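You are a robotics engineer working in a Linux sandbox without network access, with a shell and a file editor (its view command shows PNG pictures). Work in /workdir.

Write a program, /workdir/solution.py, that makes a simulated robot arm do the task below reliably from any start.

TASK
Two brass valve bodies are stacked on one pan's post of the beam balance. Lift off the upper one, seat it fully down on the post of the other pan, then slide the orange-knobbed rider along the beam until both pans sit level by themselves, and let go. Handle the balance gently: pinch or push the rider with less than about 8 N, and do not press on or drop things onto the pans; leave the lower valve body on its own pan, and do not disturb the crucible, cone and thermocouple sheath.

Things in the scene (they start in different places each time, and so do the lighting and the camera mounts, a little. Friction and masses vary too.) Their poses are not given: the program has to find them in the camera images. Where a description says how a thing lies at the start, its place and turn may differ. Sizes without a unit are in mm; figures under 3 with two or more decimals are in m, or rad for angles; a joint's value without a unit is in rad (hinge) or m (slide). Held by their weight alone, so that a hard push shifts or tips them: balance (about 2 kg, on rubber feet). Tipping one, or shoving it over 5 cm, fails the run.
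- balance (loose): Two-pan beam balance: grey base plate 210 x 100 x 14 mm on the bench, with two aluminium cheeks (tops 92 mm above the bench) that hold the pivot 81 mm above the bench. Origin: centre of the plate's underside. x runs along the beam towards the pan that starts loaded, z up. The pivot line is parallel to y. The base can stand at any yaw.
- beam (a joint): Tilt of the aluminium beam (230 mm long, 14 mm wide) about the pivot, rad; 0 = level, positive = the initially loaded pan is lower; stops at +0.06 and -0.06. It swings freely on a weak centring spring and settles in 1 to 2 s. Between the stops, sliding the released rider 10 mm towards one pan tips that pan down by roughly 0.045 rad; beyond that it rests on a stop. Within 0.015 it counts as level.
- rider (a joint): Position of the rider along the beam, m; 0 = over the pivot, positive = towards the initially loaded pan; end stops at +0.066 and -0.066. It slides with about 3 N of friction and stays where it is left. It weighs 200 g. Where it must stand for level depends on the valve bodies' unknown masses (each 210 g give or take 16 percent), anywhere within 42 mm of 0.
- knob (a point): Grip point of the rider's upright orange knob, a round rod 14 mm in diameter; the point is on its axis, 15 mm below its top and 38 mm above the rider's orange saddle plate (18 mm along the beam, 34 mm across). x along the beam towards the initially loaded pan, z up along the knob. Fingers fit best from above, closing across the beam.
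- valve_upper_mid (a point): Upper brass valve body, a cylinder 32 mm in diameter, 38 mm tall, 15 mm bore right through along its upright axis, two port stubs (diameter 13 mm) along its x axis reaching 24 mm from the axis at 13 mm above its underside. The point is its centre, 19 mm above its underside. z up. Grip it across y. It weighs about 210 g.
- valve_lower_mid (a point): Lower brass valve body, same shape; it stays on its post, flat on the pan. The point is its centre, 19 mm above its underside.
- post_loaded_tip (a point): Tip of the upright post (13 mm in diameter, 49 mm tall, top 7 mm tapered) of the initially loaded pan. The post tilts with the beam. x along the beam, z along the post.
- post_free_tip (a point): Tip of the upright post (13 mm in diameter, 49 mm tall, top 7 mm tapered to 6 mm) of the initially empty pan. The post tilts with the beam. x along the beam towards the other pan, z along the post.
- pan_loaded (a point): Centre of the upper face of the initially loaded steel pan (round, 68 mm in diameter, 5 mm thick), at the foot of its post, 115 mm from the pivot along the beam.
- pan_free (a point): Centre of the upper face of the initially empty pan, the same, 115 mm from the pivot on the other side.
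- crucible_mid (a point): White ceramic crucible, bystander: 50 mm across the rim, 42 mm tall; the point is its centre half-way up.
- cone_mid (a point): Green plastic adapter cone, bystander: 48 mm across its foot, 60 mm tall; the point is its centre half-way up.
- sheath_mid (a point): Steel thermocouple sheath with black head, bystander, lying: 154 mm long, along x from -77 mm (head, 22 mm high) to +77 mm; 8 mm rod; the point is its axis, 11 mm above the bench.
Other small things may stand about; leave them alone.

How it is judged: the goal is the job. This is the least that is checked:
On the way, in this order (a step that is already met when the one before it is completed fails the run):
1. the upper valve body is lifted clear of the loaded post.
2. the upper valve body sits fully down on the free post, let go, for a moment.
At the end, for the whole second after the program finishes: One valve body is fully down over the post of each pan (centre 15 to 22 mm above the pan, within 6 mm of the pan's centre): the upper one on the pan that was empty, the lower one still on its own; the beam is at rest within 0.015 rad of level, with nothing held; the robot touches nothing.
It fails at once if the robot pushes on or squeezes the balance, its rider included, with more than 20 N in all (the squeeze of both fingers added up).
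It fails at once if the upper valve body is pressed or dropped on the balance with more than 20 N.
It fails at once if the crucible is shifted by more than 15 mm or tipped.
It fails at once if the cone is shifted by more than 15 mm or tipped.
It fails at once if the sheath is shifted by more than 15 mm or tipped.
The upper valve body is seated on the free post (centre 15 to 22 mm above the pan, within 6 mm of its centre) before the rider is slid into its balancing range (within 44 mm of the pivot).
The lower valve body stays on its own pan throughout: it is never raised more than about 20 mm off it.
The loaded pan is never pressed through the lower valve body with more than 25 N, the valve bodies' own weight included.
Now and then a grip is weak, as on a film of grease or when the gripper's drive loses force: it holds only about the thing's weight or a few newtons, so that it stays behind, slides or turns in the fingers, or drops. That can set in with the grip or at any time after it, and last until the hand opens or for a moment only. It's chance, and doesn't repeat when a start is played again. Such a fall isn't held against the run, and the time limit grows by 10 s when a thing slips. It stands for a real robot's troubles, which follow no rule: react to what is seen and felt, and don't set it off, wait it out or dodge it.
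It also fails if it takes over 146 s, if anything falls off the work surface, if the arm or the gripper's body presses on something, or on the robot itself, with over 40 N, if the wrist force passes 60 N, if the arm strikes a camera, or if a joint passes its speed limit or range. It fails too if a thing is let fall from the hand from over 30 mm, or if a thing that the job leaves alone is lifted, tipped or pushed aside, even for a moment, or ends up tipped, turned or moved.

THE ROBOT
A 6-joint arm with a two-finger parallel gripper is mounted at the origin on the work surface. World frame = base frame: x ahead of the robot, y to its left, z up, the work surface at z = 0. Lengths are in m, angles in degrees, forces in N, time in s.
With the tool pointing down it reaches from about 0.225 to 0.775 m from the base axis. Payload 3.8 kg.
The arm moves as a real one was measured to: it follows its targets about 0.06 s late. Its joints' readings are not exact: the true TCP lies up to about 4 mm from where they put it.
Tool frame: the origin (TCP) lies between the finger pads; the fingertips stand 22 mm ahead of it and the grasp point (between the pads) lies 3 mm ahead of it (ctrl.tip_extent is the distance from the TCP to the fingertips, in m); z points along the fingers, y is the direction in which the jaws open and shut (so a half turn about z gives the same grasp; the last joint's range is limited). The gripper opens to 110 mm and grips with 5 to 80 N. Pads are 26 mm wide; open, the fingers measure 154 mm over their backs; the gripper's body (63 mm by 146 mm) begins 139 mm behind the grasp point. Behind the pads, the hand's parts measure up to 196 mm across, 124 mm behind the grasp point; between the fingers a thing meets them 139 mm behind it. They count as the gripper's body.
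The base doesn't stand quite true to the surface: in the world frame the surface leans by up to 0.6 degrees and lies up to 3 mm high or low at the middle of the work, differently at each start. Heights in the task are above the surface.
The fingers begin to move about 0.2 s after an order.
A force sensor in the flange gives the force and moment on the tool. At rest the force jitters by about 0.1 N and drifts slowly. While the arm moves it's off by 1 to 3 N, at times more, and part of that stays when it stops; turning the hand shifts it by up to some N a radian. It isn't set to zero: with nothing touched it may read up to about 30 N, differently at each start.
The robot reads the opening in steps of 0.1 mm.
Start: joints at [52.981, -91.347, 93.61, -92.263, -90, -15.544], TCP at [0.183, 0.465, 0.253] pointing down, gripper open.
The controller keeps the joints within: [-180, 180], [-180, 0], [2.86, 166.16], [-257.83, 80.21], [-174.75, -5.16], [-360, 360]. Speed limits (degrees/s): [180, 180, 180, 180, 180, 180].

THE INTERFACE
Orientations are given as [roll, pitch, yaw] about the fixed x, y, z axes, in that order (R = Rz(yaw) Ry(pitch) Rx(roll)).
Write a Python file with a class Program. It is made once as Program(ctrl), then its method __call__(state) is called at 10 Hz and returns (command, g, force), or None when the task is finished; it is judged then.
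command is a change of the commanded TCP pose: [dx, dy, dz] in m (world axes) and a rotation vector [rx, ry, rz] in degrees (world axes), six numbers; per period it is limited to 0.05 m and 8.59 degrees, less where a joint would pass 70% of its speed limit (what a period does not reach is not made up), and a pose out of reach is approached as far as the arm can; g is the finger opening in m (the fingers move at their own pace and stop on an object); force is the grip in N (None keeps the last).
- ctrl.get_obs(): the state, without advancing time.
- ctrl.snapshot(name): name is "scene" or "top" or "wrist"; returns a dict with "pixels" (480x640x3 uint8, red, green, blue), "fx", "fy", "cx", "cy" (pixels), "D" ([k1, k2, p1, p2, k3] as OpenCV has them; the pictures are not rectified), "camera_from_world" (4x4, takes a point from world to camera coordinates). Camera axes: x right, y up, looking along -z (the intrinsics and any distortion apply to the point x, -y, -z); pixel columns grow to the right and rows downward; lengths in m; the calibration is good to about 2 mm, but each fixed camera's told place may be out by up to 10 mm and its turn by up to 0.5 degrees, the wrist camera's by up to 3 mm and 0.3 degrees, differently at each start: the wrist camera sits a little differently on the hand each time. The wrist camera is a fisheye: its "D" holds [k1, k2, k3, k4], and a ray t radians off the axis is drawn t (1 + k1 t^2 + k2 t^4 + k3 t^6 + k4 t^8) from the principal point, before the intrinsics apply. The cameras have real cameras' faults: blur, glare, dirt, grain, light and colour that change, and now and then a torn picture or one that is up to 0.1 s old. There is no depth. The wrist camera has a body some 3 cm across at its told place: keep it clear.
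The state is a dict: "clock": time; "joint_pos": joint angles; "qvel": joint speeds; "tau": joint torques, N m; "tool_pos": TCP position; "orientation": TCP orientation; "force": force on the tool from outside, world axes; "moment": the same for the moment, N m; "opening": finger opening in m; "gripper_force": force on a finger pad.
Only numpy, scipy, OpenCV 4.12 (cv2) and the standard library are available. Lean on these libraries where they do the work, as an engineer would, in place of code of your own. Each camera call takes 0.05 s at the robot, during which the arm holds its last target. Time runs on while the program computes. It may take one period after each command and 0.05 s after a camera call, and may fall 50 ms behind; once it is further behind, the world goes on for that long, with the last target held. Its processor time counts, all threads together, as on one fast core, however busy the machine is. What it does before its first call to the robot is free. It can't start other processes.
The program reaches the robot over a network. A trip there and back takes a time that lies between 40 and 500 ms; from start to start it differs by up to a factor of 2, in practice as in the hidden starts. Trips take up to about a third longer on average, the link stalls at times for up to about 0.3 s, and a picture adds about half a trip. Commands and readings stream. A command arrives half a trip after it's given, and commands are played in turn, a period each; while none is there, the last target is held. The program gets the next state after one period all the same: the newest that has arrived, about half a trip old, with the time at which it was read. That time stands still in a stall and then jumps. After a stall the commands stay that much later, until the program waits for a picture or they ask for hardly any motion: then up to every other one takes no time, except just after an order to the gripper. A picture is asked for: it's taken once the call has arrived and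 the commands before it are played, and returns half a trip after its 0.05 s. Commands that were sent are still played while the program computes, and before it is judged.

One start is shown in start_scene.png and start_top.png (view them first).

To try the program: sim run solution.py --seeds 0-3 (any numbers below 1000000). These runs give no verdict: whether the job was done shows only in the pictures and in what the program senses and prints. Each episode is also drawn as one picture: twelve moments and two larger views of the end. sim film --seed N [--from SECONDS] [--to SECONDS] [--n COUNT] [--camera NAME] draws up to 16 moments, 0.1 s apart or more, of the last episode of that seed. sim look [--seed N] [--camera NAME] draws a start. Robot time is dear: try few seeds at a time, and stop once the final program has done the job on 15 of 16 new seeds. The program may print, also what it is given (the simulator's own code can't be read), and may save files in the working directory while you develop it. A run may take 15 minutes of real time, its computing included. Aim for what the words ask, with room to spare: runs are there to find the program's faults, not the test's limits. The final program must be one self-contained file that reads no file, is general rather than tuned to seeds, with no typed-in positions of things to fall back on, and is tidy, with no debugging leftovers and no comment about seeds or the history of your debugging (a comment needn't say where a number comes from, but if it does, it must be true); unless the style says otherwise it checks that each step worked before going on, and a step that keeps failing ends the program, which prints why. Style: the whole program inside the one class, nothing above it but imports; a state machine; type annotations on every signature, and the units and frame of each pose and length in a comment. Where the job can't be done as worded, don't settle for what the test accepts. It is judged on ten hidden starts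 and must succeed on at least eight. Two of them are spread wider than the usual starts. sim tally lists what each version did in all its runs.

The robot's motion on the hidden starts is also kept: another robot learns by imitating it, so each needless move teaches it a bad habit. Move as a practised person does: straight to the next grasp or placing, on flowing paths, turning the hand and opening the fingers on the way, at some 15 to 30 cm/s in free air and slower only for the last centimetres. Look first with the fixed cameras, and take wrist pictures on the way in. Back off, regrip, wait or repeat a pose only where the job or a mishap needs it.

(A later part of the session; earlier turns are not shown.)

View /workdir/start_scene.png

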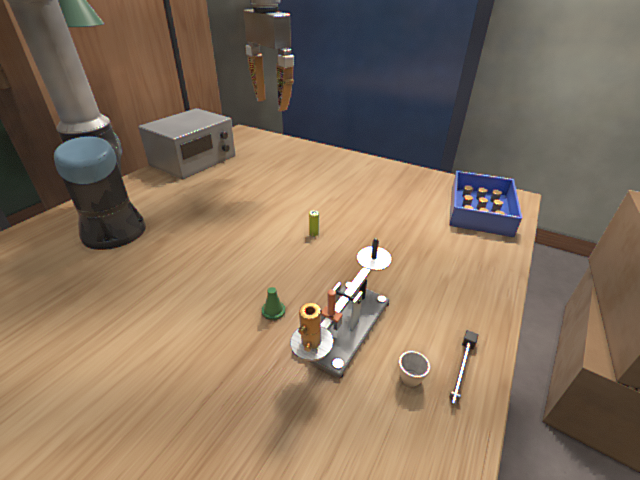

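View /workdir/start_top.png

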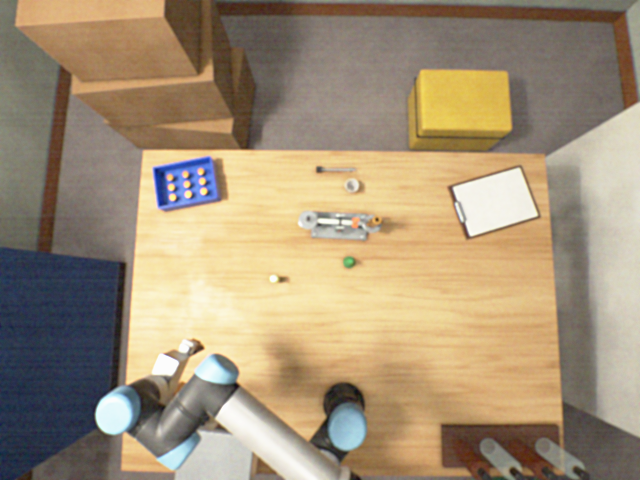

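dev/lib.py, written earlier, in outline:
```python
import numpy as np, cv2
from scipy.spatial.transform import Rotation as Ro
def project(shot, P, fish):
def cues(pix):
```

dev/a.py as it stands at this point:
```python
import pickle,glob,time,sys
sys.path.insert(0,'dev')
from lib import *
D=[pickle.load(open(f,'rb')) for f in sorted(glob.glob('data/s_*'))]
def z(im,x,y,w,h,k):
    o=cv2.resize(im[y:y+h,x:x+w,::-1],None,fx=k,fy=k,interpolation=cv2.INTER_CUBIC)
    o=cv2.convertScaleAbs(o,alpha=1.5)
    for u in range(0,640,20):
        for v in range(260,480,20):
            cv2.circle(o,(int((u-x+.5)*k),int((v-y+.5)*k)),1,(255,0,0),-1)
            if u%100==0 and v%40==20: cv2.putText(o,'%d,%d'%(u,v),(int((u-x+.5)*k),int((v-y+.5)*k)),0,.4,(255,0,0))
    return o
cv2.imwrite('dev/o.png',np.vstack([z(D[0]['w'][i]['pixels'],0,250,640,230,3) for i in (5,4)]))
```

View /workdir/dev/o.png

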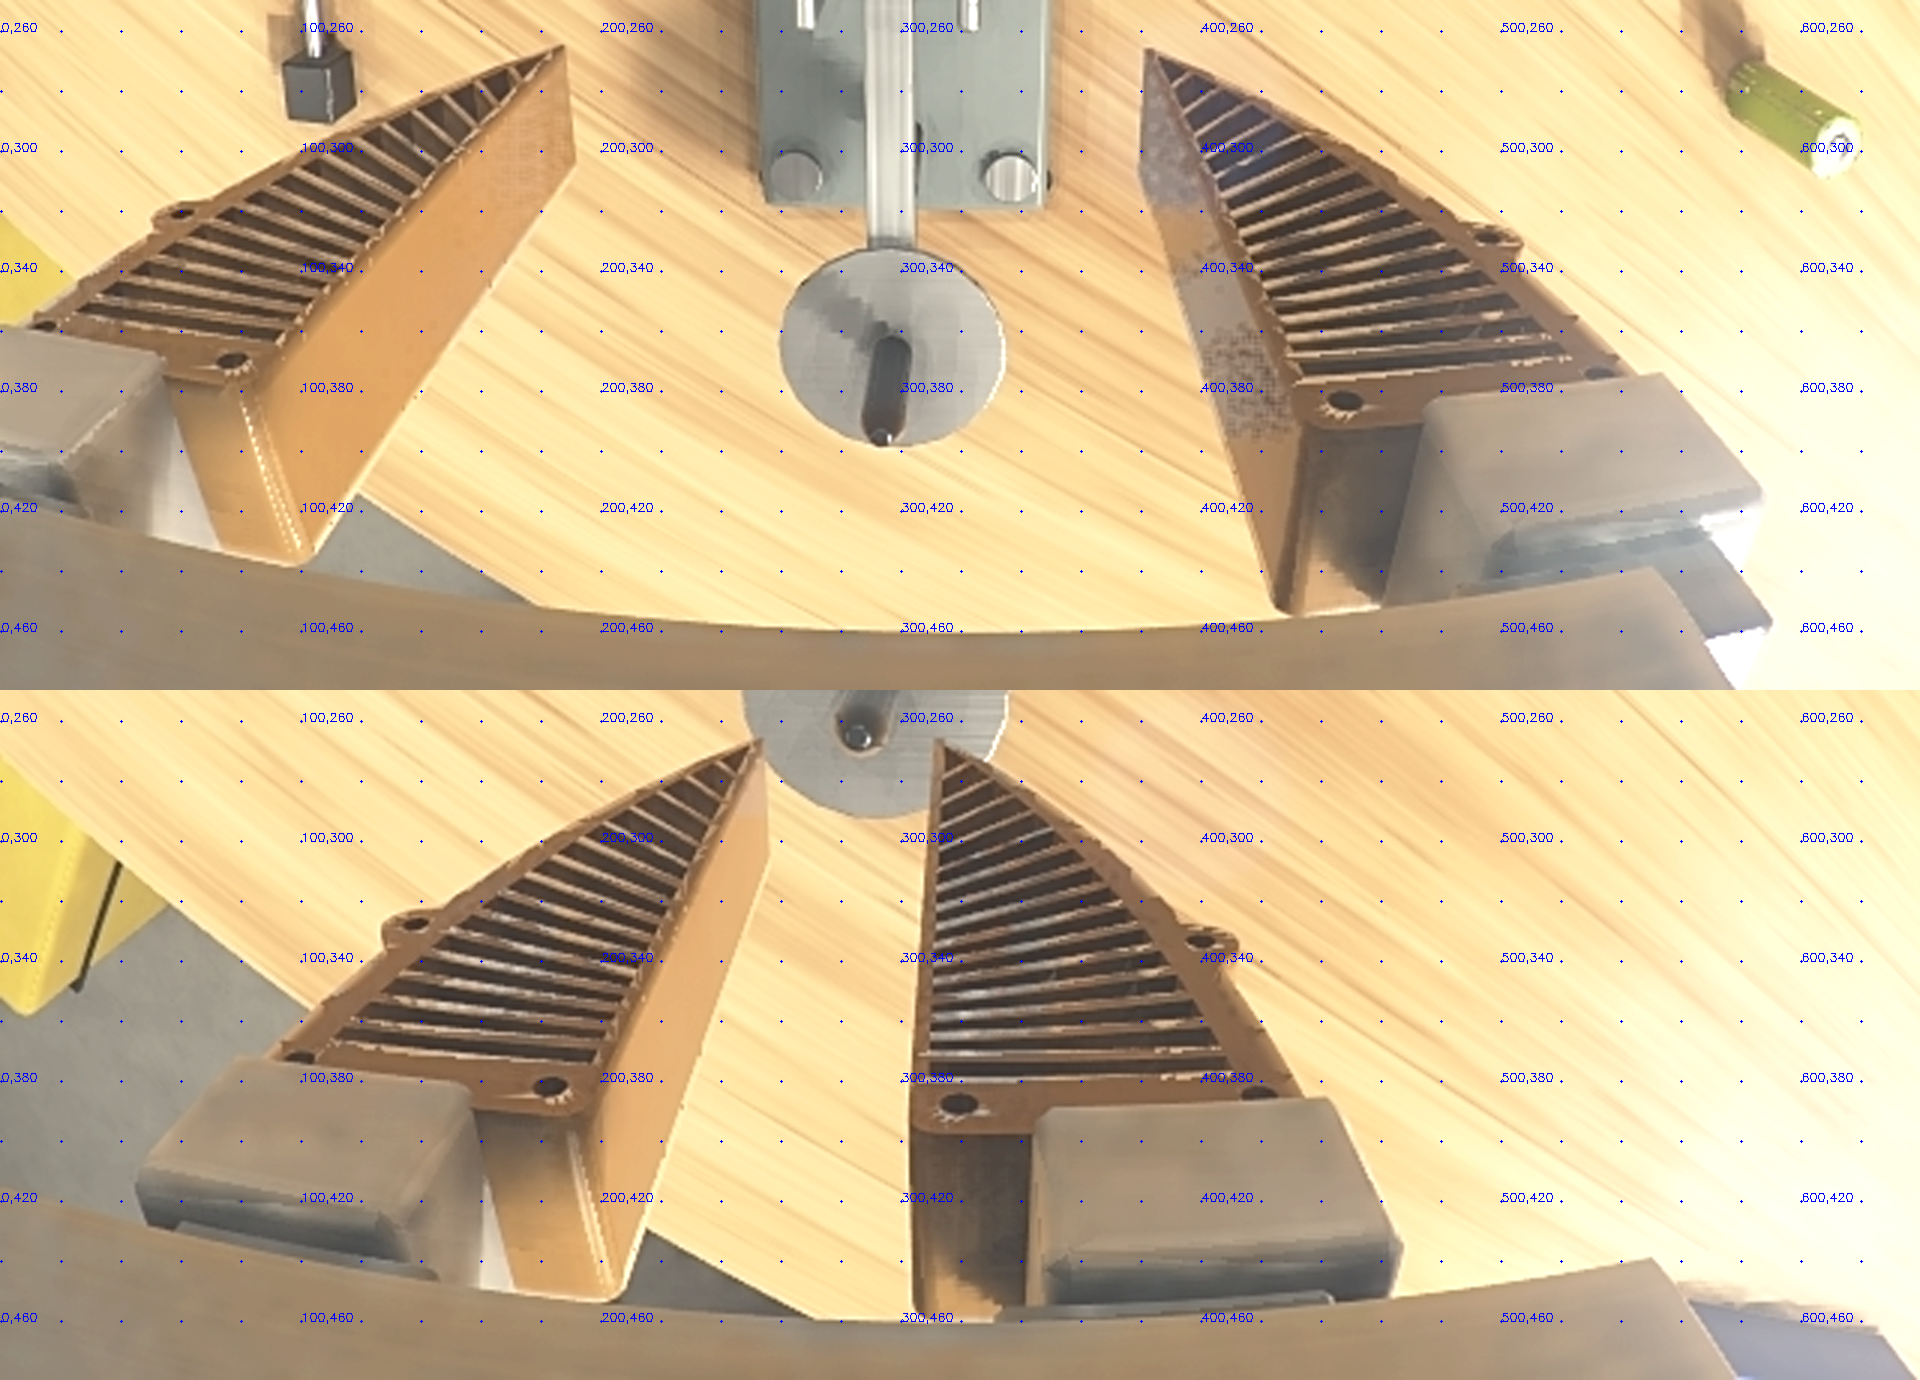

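```bash
cd /workdir; cat > dev/a.py <<'E'
import pickle,glob,time,sys
sys.path.insert(0,'dev')
from lib import *
from scipy.optimize import least_squares
D=[pickle.load(open(f,'rb')) for f in sorted(glob.glob('data/s_*'))]
w=D[0]['w'][5];T=np.eye(4);T[:3,:3]=Ro.from_euler('xyz',w['st']['orientation'],degrees=True).as_matrix();T[:3,3]=w['st']['tool_pos']
s=dict(w);s['camera_from_world']=w['camera_from_world']@T
pts={'tipn':[(566,45),(1146,48),(764,48),(934,48)],'tipf':[(576,163),(1139,170),(770,172),None],'bn':[(255,385),(1300,425),(592,420),(912,435)],'bf':[(312,558),(1275,608),(620,605),(915,615)],'ob':[(30,322),(1628,375),(268,368),(1305,408)],'lug':[(183,213),(1490,235),(412,234),(1203,251)]}
def res(x):
    r=[]
    for i,(k,v) in enumerate(pts.items()):
        p=x[3*i:3*i+3]
        for uv,(sg,op) in zip(v,[(1,.11),(-1,.11),(1,.032),(-1,.032)]):
            if uv: r+=list(project(s,np.array([p[0],sg*(p[1]+op/2)+x[-1],p[2]]),True)-(np.array(uv)/3-.5+[0,250]))
    return r
o=least_squares(res,np.zeros(19));print(np.round(o.x[:-1].reshape(-1,3)*1000,1),o.x[-1],np.round(o.fun,1))
E
python3 dev/a.py
```

```text
[[ -9.9   0.2  23.5]
 [ 14.8   0.2  22.6]
 [ -9.4  -0.  -98.5]
 [ 15.6   0.2 -98.7]
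 [ -8.1  40.6 -93.2]
 [-10.   35.5 -60.1]] -0.0006418812644994285 [-0.3  0.1 -1.  -0.  -0.5 -0.2  0.3  0.1  0.   0.6 -0.6  0.1 -0.6 -0.7
  1.3 -0.   1.3 -0.4 -0.8  0.5 -0.9 -0.  -0.4  0.7 -0.2 -0.9  0.3 -0.8
  0.2  1.  -0.8  2.1  0.3 -0.8  0.9  0.2  0.1 -1.2 -0.6  0.3 -0.6  0.3
  0.4 -0.   0.4 -0.5]
```

```bash
cd /workdir; cat > dev/vis.py <<'E'
import numpy as np, cv2
from scipy.spatial.transform import Rotation
from scipy.spatial import ConvexHull
from scipy.optimize import least_squares
class V:
    G=dict(plate_z=.014,pan_z=.004,beam_z=-.004,beam_h=.010,saddle_z=.008,cheek_x=.013,cheek_y=.0245,cheek_t=.0025,screw_x=.092,screw_y=.037,screw_z=.02,screw_r=.009,
      valve_r=.016,bore_r=.0075,pan_r=.034,pan_t=.005,f_tip=.001,f_back=.041,f_w=.0125,f_mid=.0,plate_x=.105,plate_y=.05,knob_r=.007,knob_h=.053,valve_h=.038,post_h=.049,stub=.024)
    def __init__(s,**k):
        s.g=dict(s.G,**k); s.solids=s.build(); s.parent='loaded'
    @staticmethod
    def frame(x=0,y=0,z=0,roll=0,pitch=0,yaw=0):
        T=np.eye(4);T[:3,3]=x,y,z
        if roll or pitch or yaw: T[:3,:3]=Rotation.from_euler('xyz',[roll,pitch,yaw]).as_matrix()
        return T
    @staticmethod
    def solid(body,v,w=1.,top=False):
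        h=ConvexHull(v);rows=[]
        for i,(tri,nb) in enumerate(zip(h.simplices,h.neighbors)):
            for k,j in enumerate(nb):
                n1,n2=h.equations[[i,j],:3]
                if j>i and n1@n2<.9999:
                    a,b=v[np.delete(tri,k)];L=np.linalg.norm(b-a);n=max(1,round(L/.003))
                    rows+=[[a+(b-a)*(m+.5)/n,(b-a)/L,n1,n2] for m in range(n)]
        e=np.array(rows)
        return dict(body=body,edges=e,w=w,planes=np.unique(h.equations.round(7),axis=0),crease=top&(e[:,2:,2].max(1)>.999))
    def build(s):
        g=s.g
        def box(x,y,z): return np.array([(a,b,c) for a in x for b in y for c in z])
        def rod(prof,x=0,y=0,n=16):
            a=np.arange(n)*2*np.pi/n; k=2/(1+np.cos(np.pi/n))
            return np.array([(x+k*r*np.cos(t),y+k*r*np.sin(t),z) for r,z in prof for t in a])
        S=[s.solid('base',box((-g['plate_x'],g['plate_x']),(-g['plate_y'],g['plate_y']),(g['plate_z']-.004,g['plate_z'])))]
        S.append(s.solid('base',rod([(.004,-.03),(.004,.03)],n=8)[:,[0,2,1]]+[0,0,.081],0))
        pz=g['pan_z']
        for d in(-1,1):
            S.append(s.solid('base',box((-g['cheek_x'],g['cheek_x']),(d*g['cheek_y']-g['cheek_t'],d*g['cheek_y']+g['cheek_t']),(.014,.092)),.5))
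            for e in(-1,1): S.append(s.solid('base',rod([(g['screw_r'],g['screw_z']-.001),(g['screw_r'],g['screw_z'])],d*g['screw_x'],e*g['screw_y'],12),.5))
            b='loaded' if d>0 else 'free'
            S.append(s.solid(b,rod([(g['pan_r'],-g['pan_t']),(g['pan_r'],0)],n=48)))
            S.append(s.solid(b,rod([(.0065,0),(.0065,g['post_h']-.007),(.003,g['post_h'])],n=12)))
            b='upper' if d>0 else 'lower'
            S.append(s.solid(b,rod([(g['valve_r'],0),(g['valve_r'],g['valve_h'])],n=32),1,True))
            S.append(s.solid(b,rod([(g['bore_r'],.03),(g['bore_r'],g['valve_h'])],n=20),1,True))
            S.append(s.solid(b,rod([(.0065,-g['stub']),(.0065,g['stub'])],n=12)[:,[2,1,0]]+[0,0,.013],.5))
            b='left' if d>0 else 'right'
            w=g['f_w']
            f=np.array([(x,d*y,z) for x in(-w,w) for y,z in[(0,.022),(g['f_tip'],.022),(.022+g['f_mid'],-.035),(g['f_back'],-.098),(0,-.098)]])
            S.append(s.solid(b,f))
            S.append(s.solid(b,box((-.017,.017),(d*.017,d*.052),(-.13,-.085)),0))
        S.append(s.solid('beam',box((-.115,.115),(-.007,.007),(g['beam_z']-g['beam_h'],g['beam_z']))))
        S.append(s.solid('rider',box((-.009,.009),(-.017,.017),(g['saddle_z']-.003,g['saddle_z'])),1))
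        S.append(s.solid('rider',rod([(g['knob_r'],g['saddle_z']),(g['knob_r'],g['saddle_z']+g['knob_h'])])))
        return S
    N='x y z roll pitch yaw tilt rider lx ly lyaw ux uy uz uroll upitch uyaw mx my mz'.split()
    def frames(s,q,view):
        F=s.frame; base=F(*[q[k] for k in s.N[:6]]); beam=base@F(z=.081,pitch=q['tilt'])
        f=dict(base=base,beam=beam,loaded=beam@F(.115,0,s.g['pan_z']),free=beam@F(-.115,0,s.g['pan_z']),rider=beam@F(q['rider']),hand=view['tool'],
           left=view['tool']@F(y=view['opening']/2),right=view['tool']@F(y=-view['opening']/2))
        f['lower']=f['loaded']@F(q['lx'],q['ly'],yaw=q['lyaw'])
        f['upper']=f[s.parent]@F(*[q[k] for k in s.N[11:17]])
        f['camera']=view['tool']@F(q['mx'],q['my'],q['mz'])@view['mount']
        return f
    def pix(s,view,P):
        q=P*[1,-1,-1]; r=np.hypot(q[:,0],q[:,1])+1e-12;t=np.arctan2(r,q[:,2]);k=t*(1+view['D'][0]*t*t)/r
        return q[:,:2]*k[:,None]*[view['fx'],view['fy']]+[view['cx'],view['cy']]
    def outline(s,q,view,bodies):
        f=s.frames(q,view);eye=f['camera'][:3,3];B=[];E=[];W=[];I=[]
        inv={k:np.linalg.inv(T) for k,T in f.items()}
        for n,so in enumerate(s.solids):
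            if so['w'] and so['body'] in bodies:
                T=inv[so['body']];e=so['edges'];v=T[:3,:3]@eye+T[:3,3]-e[:,0]
                k=((e[:,2]*v).sum(1)*(e[:,3]*v).sum(1)<0)|so['crease']
                E.append(e[k,:2]);B+=[so['body']]*k.sum();W+=[so['w']]*k.sum();I+=[n]*k.sum()
        E=np.concatenate(E);B=np.array(B);W=np.array(W);I=np.array(I)
        P=np.empty((len(E),3))
        for b in set(B): P[B==b]=E[B==b,0]@f[b][:3,:3].T+f[b][:3,3]
        ok=np.ones(len(P),bool)
        for so in s.solids:
            pl=so['planes']@inv[so['body']]
            a=pl[:,:3]@eye+pl[:,3]+.0003;b=P@pl[:,:3].T+pl[:,3]+.0003
            t=a/(a-b+1e-15)
            ok&=np.where(b<a,t,0).max(1).clip(0)>np.where(b>=a,t,1).min(1).clip(None,1)
        o=dict(body=B,p=E[:,0],w=W,id=I);uv=s.draw(q,view,o);t=s.draw(q,view,dict(o,p=E[:,0]+E[:,1]*.001))-uv
        L=np.linalg.norm(t,axis=1)
        ok&=(uv>8).all(1)&(uv<[632,440]).all(1)&(L>.2)
        o['n']=t[:,::-1]*[1,-1]/L[:,None];o['uv']=uv
        return {k:v[ok] for k,v in o.items()}
    def draw(s,q,view,o):
        f=s.frames(q,view);C=np.linalg.inv(f['camera']);P=np.empty_like(o['p'])
        for b in np.unique(o['body']):
            T=C@f[b];k=o['body']==b;P[k]=o['p'][k]@T[:3,:3].T+T[:3,3]
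        return s.pix(view,P)
    def jac(s,q,view,o,names):
        return np.stack([(s.draw({**q,k:q[k]+1e-5},view,o)-o['uv'])/1e-5 for k in names],-1)
    def prep(s,shot,tool,mount,opening):
        im=shot['pixels'].astype(np.float32);im*=.5/np.median(im)
        lab=cv2.cvtColor(cv2.GaussianBlur(im/2,(0,0),.7),cv2.COLOR_RGB2Lab)*np.float32([2,4,4])
        gx,gy=[cv2.Sobel(lab,-1,a,1-a,scale=1/8) for a in(1,0)]
        J=np.dstack([(gx*gx).sum(2),(gx*gy).sum(2),(gy*gy).sum(2)])
        return dict(shot,tool=tool,mount=mount,opening=opening,J=J,Jb=cv2.GaussianBlur(J,(0,0),1.))
    def resp(s,J,uv,n):
        uv=uv.astype(np.float32);j=cv2.remap(J,uv[...,0],uv[...,1],cv2.INTER_LINEAR)
        return np.sqrt(np.abs(np.einsum('ijk,ik->ij',j,np.c_[n[:,0]**2,2*n[:,0]*n[:,1],n[:,1]**2].astype(np.float32))))
    def scan(s,q,view,bodies,grid):
        o=s.outline(q,view,bodies);J=s.jac(q,view,o,grid)
        d=np.stack(np.meshgrid(*[np.arange(-round(h/st),round(h/st)+1)*st for h,st in grid.values()])).reshape(len(grid),-1)
        r=s.resp(view['Jb'],o['uv'][:,None]+(J@d).transpose(0,2,1),o['n'])
        sc=o['w']@(r/(r+4))
        return {**q,**{k:q[k]+v for k,v in zip(grid,d[:,sc.argmax()])}}
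    def match(s,view,o,R):
        d=np.arange(-R,R+.01,.25);r=s.resp(view['J'],o['uv'][:,None]+d[:,None]*o['n'][:,None],o['n'])
        r=cv2.GaussianBlur(r,(9,1),1.5)
        pk=(r[:,1:-1]>r[:,:-2])&(r[:,1:-1]>=r[:,2:])
        sc=r[:,1:-1]*pk*np.exp(-(d[1:-1]/R)**2);k=sc.argmax(1)+1;i=np.arange(len(r))
        a,b,c=r[i,k-1],r[i,k],r[i,k+1]
        off=d[k]+.25*np.clip(.5*(a-c)/(a-2*b+c-1e-9),-1,1)
        return off,np.where(pk.any(1),b*b/(b*b+9),0)
    def fit(s,q,view,bodies,sig,prior=None,radii=(5,3,2,2)):
        prior=prior or q;names=list(sig);sg=np.array(list(sig.values()))
        for R in radii:
            o=s.outline(q,view,bodies);off,w=s.match(view,o,R)
            A=np.einsum('ij,ijk->ik',o['n'],s.jac(q,view,o,names))*sg
            p=np.array([prior[k]-q[k] for k in names])/sg; d=np.zeros(len(sg))
            for it in range(8):
                W=w*o['w']/(1+((off-A@d)/(R/4))**2)/.7**2
                H=A.T@(A*W[:,None])+np.eye(len(sg));d=np.linalg.solve(H,A.T@(W*off)+p)
            q={**q,**{k:q[k]+v for k,v in zip(names,d*sg)}}
        o['res']=off-A@d;o['str']=w;o['off']=off
        good=(np.abs(o['res'])<1)*w
        s.last=o;s.sd=dict(zip(names,np.sqrt(np.diag(np.linalg.inv(H)))*sg))
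        return q,{str(b):round(float(good[o['body']==b].mean()),2) for b in set(o['body'])}
    def show(s,q,view,k=3,bodies=None):
        o=s.outline(q,view,bodies or ALL);im=view['pixels'][...,::-1].astype(np.float32);im=np.clip(im*120/np.median(im),0,255).astype(np.uint8)
        im=cv2.resize(im,None,fx=k,fy=k,interpolation=cv2.INTER_CUBIC)
        for u in o['uv']: cv2.circle(im,tuple(np.rint((u+.5)*k-.5).astype(int)),1,(255,255,0),-1)
        return im
BAL=['base','beam','loaded','free','rider','lower','upper'];ALL=BAL+['left','right']
E
cat > dev/b.py <<'E'
import pickle,glob,time,sys
sys.path.insert(0,'dev')
from vis import *
np.set_printoptions(precision=2,suppress=True,linewidth=200)
D=[pickle.load(open(f,'rb')) for f in sorted(glob.glob('data/s_*'))]
v=V();out=[];fits=[]
for d in D:
    for i,w in enumerate(d['w']):
        T=V.frame(*w['st']['tool_pos'],*np.radians(w['st']['orientation']))
        view=v.prep(w,T,np.linalg.inv(w['camera_from_world']@T),w['st']['opening'])
        q=dict.fromkeys(V.N,0.);q.update(x=d['b'][1],y=d['b'][2],yaw=d['b'][3],tilt=.06,rider=.058,uz=.038)
        t=time.time()
        q=v.scan(q,view,['left','right'],dict(mx=(.004,.001),my=(.004,.001),mz=(.003,.003)))
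        q,g=v.fit(q,view,['left','right'],dict(mx=.003,my=.003,mz=.003))
        q=v.scan(q,view,BAL,dict(x=(.021,.003),y=(.021,.003),yaw=(.09,.03)))
        q,g2=v.fit(q,view,BAL,dict(x=.01,y=.01,z=.005,roll=.01,pitch=.01,yaw=.05,rider=.01,lx=.001,ly=.001,ux=.001,uy=.001,lyaw=.3,uyaw=.3),radii=(6,5,4,3,2,2))
        print(np.array([q[k] for k in V.N])*1000,g,g2,round(time.time()-t,2))
        fits.append((q,view))
        if i in(1,5): out.append(v.show(q,view)[100:1340,100:1600] if i==5 else v.show(q,view)[400:1000,100:1600])
pickle.dump(fits,open('data/fits.pkl','wb'))
cv2.imwrite('dev/o.png',np.vstack(out[:2]))
E
python3 dev/b.py
```

View /workdir/dev/o.png

```text
[ 584.99  -63.31   -5.03  -15.43   12.35 3765.15   60.     55.36    1.15    0.55  233.09    0.99   -1.71   38.      0.      0.   -171.88   -2.62    0.76   -0.63] {'left': 0.41, 'right': 0.61} {'rider': 0.62, 'base': 0.45, 'lower': 0.5, 'upper': 0.5, 'beam': 0.63, 'loaded': 0.51, 'free': 0.48} 0.64
[ 584.79  -63.43   -3.78  -20.17    4.01 3764.12   60.     55.67    1.53    0.31 -249.25    0.55   -1.42   38.      0.      0.    -82.36   -2.22    0.64   -1.08] {'left': 0.41, 'right': 0.63} {'rider': 0.41, 'base': 0.42, 'lower': 0.61, 'upper': 0.48, 'beam': 0.71, 'loaded': 0.43, 'free': 0.5} 0.5
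[ 583.29  -62.73   -3.99  -21.9    -5.94 3763.6    60.     56.12    0.47    0.64  -36.03    0.77   -1.3    38.      0.      0.     45.37   -2.18    0.45   -0.02] {'left': 0.44, 'right': 0.46} {'rider': 0.55, 'base': 0.44, 'lower': 0.5, 'upper': 0.37, 'beam': 0.71, 'loaded': 0.67, 'free': 0.46} 0.57
[ 586.1   -62.95   -0.18  -12.03   21.15 3766.68   60.     53.79    1.74    0.61   80.63    1.66    0.07   38.      0.      0.    -69.8    -3.07    0.53   -3.51] {'left': 0.38, 'right': 0.66} {'rider': 0.52, 'base': 0.51, 'lower': 0.59, 'upper': 0.56, 'beam': 0.61, 'loaded': 0.53, 'free': 0.38} 0.5
[ 586.26  -63.28   -7.21   -5.38   -3.75 3764.31   60.     57.13    0.      0.      0.      0.      0.     38.      0.      0.      0.     -1.71    0.69    0.47] {'left': 0.61, 'right': 0.66} {'rider': 0.67, 'beam': 0.54, 'base': 0.53, 'free': 0.54} 0.4
[ 584.58  -63.02   -7.84   -8.52    4.45 3763.24   60.     55.2     0.82    0.82  -23.81    1.05    0.51   38.      0.      0.   -238.46   -1.76    0.6     0.27] {'left': 0.67, 'right': 0.63} {'rider': 0.77, 'base': 0.51, 'lower': 0.45, 'upper': 0.43, 'beam': 0.73, 'loaded': 0.81, 'free': 0.32} 0.5
[ 584.79  -61.36   -9.05   -6.17    2.43 3764.74   60.     55.64    0.01    0.42 -111.94    0.19    0.6    38.      0.      0.     -9.62   -1.51    0.64    0.54] {'left': 0.63, 'right': 0.5} {'rider': 0.74, 'base': 0.46, 'lower': 0.63, 'upper': 0.53, 'beam': 0.86, 'loaded': 0.72, 'free': 0.09} 0.46
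[ 584.38  -65.86    0.12    8.8    -4.99 3766.55   60.     55.94    1.24   -0.59  -64.1     0.78    1.01   38.      0.      0.     87.54   -3.52    0.53   -4.72] {'left': 0.68, 'right': 0.62} {'rider': 0.62, 'base': 0.39, 'lower': 0.51, 'upper': 0.49, 'beam': 0.74, 'loaded': 0.61, 'free': 0.5} 0.53
[ 597.86   -1.28   -6.38    8.35   -1.7   525.01   60.     56.45    0.48   -0.68 -128.9     1.33    0.94   38.      0.      0.    -14.64    0.02    0.21    1.89] {'left': 0.47, 'right': 0.71} {'rider': 0.65, 'base': 0.52, 'lower': 0.48, 'upper': 0.68, 'beam': 0.55, 'loaded': 0.66, 'free': 0.58} 0.5
[597.47  -1.15  -5.19  10.94  14.65 520.62  60.    55.59   0.66  -0.36  10.57   0.07   1.15  38.     0.     0.    -8.47   0.14   0.2    1.63] {'left': 0.48, 'right': 0.66} {'rider': 0.51, 'base': 0.47, 'lower': 0.52, 'upper': 0.74, 'beam': 0.7, 'loaded': 0.69, 'free': 0.46} 0.43
[598.    -1.52  -4.32   8.96  -1.38 523.13  60.    56.16   0.21  -0.3   47.34   0.88   1.83  38.     0.     0.    28.99  -0.79   0.37   0.86] {'left': 0.51, 'right': 0.67} {'rider': 0.44, 'base': 0.44, 'lower': 0.52, 'upper': 0.57, 'beam': 0.7, 'loaded': 0.69, 'free': 0.58} 0.53
[595.98   0.46  -6.06   7.58  12.37 524.67  60.    56.35   1.09  -0.52 223.98   1.53   0.36  38.     0.     0.    30.72  -0.55   0.57   1.83] {'left': 0.56, 'right': 0.67} {'rider': 0.6, 'base': 0.51, 'lower': 0.47, 'upper': 0.8, 'beam': 0.67, 'loaded': 0.39, 'free': 0.45} 0.5
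[599.12   1.37  -7.24  -1.64  -4.95 523.6   60.    56.85   0.     0.     0.     0.     0.    38.     0.     0.     0.    -0.22   0.28  -0.26] {'left': 0.56, 'right': 0.66} {'rider': 0.67, 'base': 0.49, 'beam': 0.97, 'loaded': 0.0, 'free': 0.78} 0.4
[598.63  -0.71  -7.52  -2.81  -3.89 523.49  60.    56.83   1.81   0.07 212.8    2.66   0.14  38.     0.     0.   290.29   0.03   0.27   1.89] {'left': 0.59, 'right': 0.71} {'rider': 0.62, 'base': 0.55, 'lower': 0.62, 'upper': 0.64, 'beam': 0.77, 'loaded': 0.39, 'free': 0.79} 0.53
[600.39  -1.32  -8.22  -2.48   4.28 523.15  60.    54.99   1.11   0.24 -78.59  -0.12   0.18  38.     0.     0.    -5.05   0.09   0.27   1.03] {'left': 0.54, 'right': 0.67} {'rider': 0.66, 'base': 0.58, 'lower': 0.75, 'upper': 0.65, 'beam': 0.62, 'loaded': 0.76} 0.48
[598.15  -1.01  -3.56 -17.99  -4.03 525.49  60.    57.13   2.61  -0.12  16.56   1.72  -1.65  38.     0.     0.    47.66  -0.78   0.25  -1.09] {'left': 0.64, 'right': 0.67} {'rider': 0.48, 'base': 0.46, 'lower': 0.63, 'upper': 0.54, 'beam': 0.76, 'loaded': 0.31, 'free': 0.58} 0.55
```

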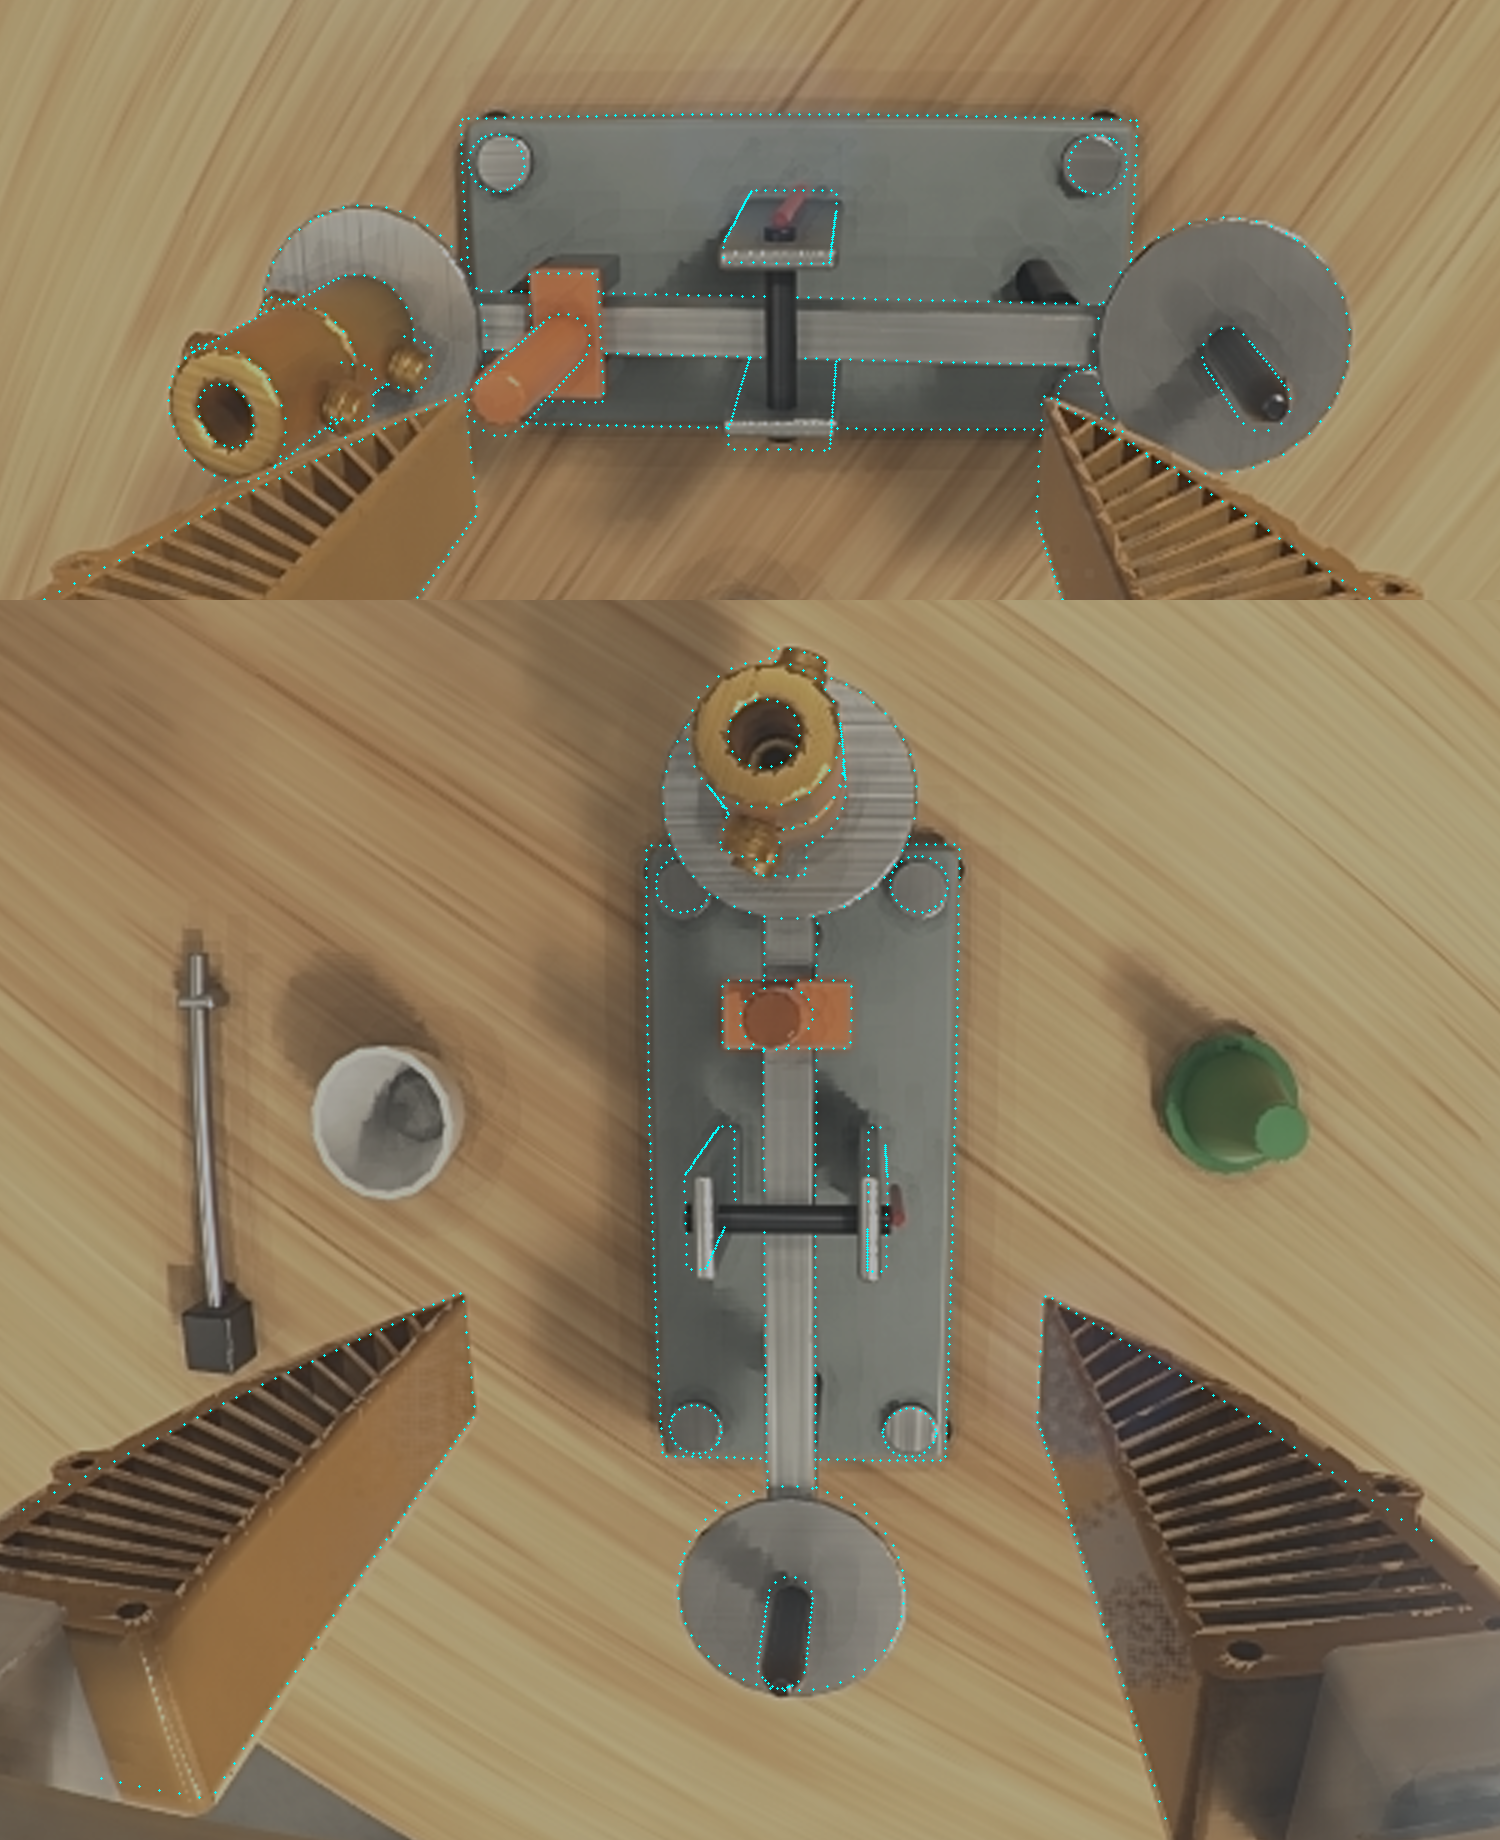

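```bash
cd /workdir; python3 - <<'E'
s=open('dev/vis.py').read()
s=s.replace("h=ConvexHull(v);rows=[]","h=ConvexHull(v);rows=[];M=[]")
s=s.replace("        e=np.array(rows)\n","                    ia,ib=np.delete(tri,k);M+=[np.eye(len(v))[ia]*(1-(m+.5)/n)+np.eye(len(v))[ib]*(m+.5)/n for m in range(n)]\n        e=np.array(rows)\n")
s=s.replace("return dict(body=body,edges=e,","return dict(v=v,M=np.array(M),body=body,edges=e,")
s=s.replace("I+=[n]*k.sum()","I+=[(n,j) for j in np.flatnonzero(k)]")
s=s.replace("(.022+g['f_mid'],-.035),(g['f_back'],-.098),(0,-.098)]","(.022+g['f_mid'],-.035),(g['f_back'],-.085),(0,-.098)]")
s=s.replace("f_mid=.0,","f_mid=.002,plate_t=.004,").replace("g['plate_z']-.004","g['plate_z']-g['plate_t']").replace("cheek_y=.0245","cheek_y=.023").replace("pan_z=.004","pan_z=.006")
open('dev/vis.py','w').write(s)
E
cat > dev/ba.py <<'E'
import pickle,glob,time,sys
sys.path.insert(0,'dev')
from vis import *
np.set_printoptions(precision=2,suppress=True,linewidth=200)
fits=pickle.load(open('data/fits.pkl','rb'));v=V()
for k,(q,view) in enumerate(fits):
    for n in 'rider lx ly ux uy mx my mz'.split(): q[n]=fits[k//8*8+5][0][n]
    q['uyaw']=[-.24,.2][k//8];q['lyaw']=[-.3,.3][k//8]
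GN=[k for k in v.g if k not in('valve_h',)]
own=V.N[:6];sh='rider lx ly lyaw ux uy uyaw mx my mz'.split()
for R in (6,6,5,4,4,3,3,2,2,2):
    n=len(GN)+6*len(fits)+len(sh)*2;H=np.zeros((n,n));b=np.zeros(n)
    alt=[V(**{**v.g,k:v.g[k]+1e-5}) for k in GN]
    for i,(q,view) in enumerate(fits):
        o=v.outline(q,view,ALL);off,w=v.match(view,o,R)
        J=[]
        for a in alt:
            pp=[so['M']@sa['v'] for so,sa in zip(v.solids,a.solids)]
            J.append((a.draw(q,view,dict(o,p=np.array([pp[x][y] for x,y in o['id']])))-o['uv'])/1e-5)
        J=np.concatenate([np.stack(J,-1),v.jac(q,view,o,own+sh)],-1);A=np.einsum('ij,ijk->ik',o['n'],J)
        W=w/(1+(off/(R/3))**2)
        ix=np.r_[:len(GN),len(GN)+6*i+np.arange(6),len(GN)+6*len(fits)+len(sh)*(i//8)+np.arange(len(sh))]
        H[np.ix_(ix,ix)]+=A.T@(A*W[:,None]);b[ix]+=A.T@(W*off)
    d=np.linalg.solve(H+np.eye(n)*10,b)*1.3
    v=V(**{**v.g,**{k:v.g[k]+d[j] for j,k in enumerate(GN)}})
    for i,(q,view) in enumerate(fits):
        for j,k in enumerate(own): q[k]+=d[len(GN)+6*i+j]
        for j,k in enumerate(sh): q[k]+=d[len(GN)+6*len(fits)+len(sh)*(i//8)+j]
print({k:round(float(x)*1000,2) for k,x in v.g.items()})
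for q,_ in fits: print(np.array([q[k] for k in V.N])*1000)
cv2.imwrite('dev/o.png',np.vstack([v.show(*fits[i],4)[550:1250,200:2100] for i in (1,10,14)]))
E
python3 dev/ba.py
```

View /workdir/dev/o.png

```text
{'plate_z': 12.77, 'pan_z': 6.68, 'beam_z': -0.3, 'beam_h': -5.14, 'saddle_z': 8.82, 'cheek_x': 14.45, 'cheek_y': 22.1, 'cheek_t': 2.37, 'screw_x': 90.16, 'screw_y': 37.13, 'screw_z': 20.5, 'screw_r': 8.68, 'valve_r': 15.42, 'bore_r': 7.9, 'pan_r': 33.74, 'pan_t': 1.06, 'f_tip': 3.7, 'f_back': 39.77, 'f_w': 12.2, 'f_mid': 6.98, 'plate_t': 6.16, 'plate_x': 104.86, 'plate_y': 49.98, 'knob_r': 6.54, 'knob_h': 52.89, 'valve_h': 38.0, 'post_h': 47.9, 'stub': 23.91}
[ 585.57  -63.87   -6.14   -0.23    3.45 3764.71   60.     55.83    0.76    0.41 -339.96    0.78    0.21   38.      0.      0.   -240.58   -2.33    0.59   -0.31]
[ 585.48  -63.7    -6.38   -1.94    4.4  3764.38   60.     55.83    0.76    0.41 -339.96    0.78    0.21   38.      0.      0.   -240.58   -2.33    0.59   -0.31]
[ 584.39  -62.77   -6.12   -2.1     3.94 3764.6    60.     55.83    0.76    0.41 -339.96    0.78    0.21   38.      0.      0.   -240.58   -2.33    0.59   -0.31]
[ 586.16  -64.65   -6.32    0.43   -0.73 3764.71   60.     55.83    0.76    0.41 -339.96    0.78    0.21   38.      0.      0.   -240.58   -2.33    0.59   -0.31]
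[ 585.14  -63.98   -5.79   -5.06   -2.27 3764.72   60.     55.83    0.76    0.41 -339.96    0.78    0.21   38.      0.      0.   -240.58   -2.33    0.59   -0.31]
[ 584.43  -63.17   -6.35   -4.6     2.81 3764.37   60.     55.83    0.76    0.41 -339.96    0.78    0.21   38.      0.      0.   -240.58   -2.33    0.59   -0.31]
[ 583.33  -62.04   -5.92   -5.56    4.9  3764.99   60.     55.83    0.76    0.41 -339.96    0.78    0.21   38.      0.      0.   -240.58   -2.33    0.59   -0.31]
[ 583.59  -64.02   -6.16   -4.29   -3.3  3766.44   60.     55.83    0.76    0.41 -339.96    0.78    0.21   38.      0.      0.   -240.58   -2.33    0.59   -0.31]
[598.12  -1.19  -6.67  -3.92  -5.22 524.03  60.    56.1   -0.01   0.03 240.91   0.68   0.08  38.     0.     0.    68.39  -0.34   0.33   1.25]
[598.19  -0.88  -6.57  -5.39  -5.47 524.18  60.    56.1   -0.01   0.03 240.91   0.68   0.08  38.     0.     0.    68.39  -0.34   0.33   1.25]
[598.66  -2.24  -6.39  -5.35  -1.27 523.52  60.    56.1   -0.01   0.03 240.91   0.68   0.08  38.     0.     0.    68.39  -0.34   0.33   1.25]
[597.19   0.3   -7.07  -4.81  -6.04 524.36  60.    56.1   -0.01   0.03 240.91   0.68   0.08  38.     0.     0.    68.39  -0.34   0.33   1.25]
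[598.53   1.07  -7.37  -4.44 -11.95 524.46  60.    56.1   -0.01   0.03 240.91   0.68   0.08  38.     0.     0.    68.39  -0.34   0.33   1.25]
[598.82  -0.61  -6.7   -4.38  -8.74 523.88  60.    56.1   -0.01   0.03 240.91   0.68   0.08  38.     0.     0.    68.39  -0.34   0.33   1.25]
[599.61  -1.81  -6.97  -4.43  -7.12 524.73  60.    56.1   -0.01   0.03 240.91   0.68   0.08  38.     0.     0.    68.39  -0.34   0.33   1.25]
[598.34   0.21  -6.41   0.38  -9.26 522.47  60.    56.1   -0.01   0.03 240.91   0.68   0.08  38.     0.     0.    68.39  -0.34   0.33   1.25]
```

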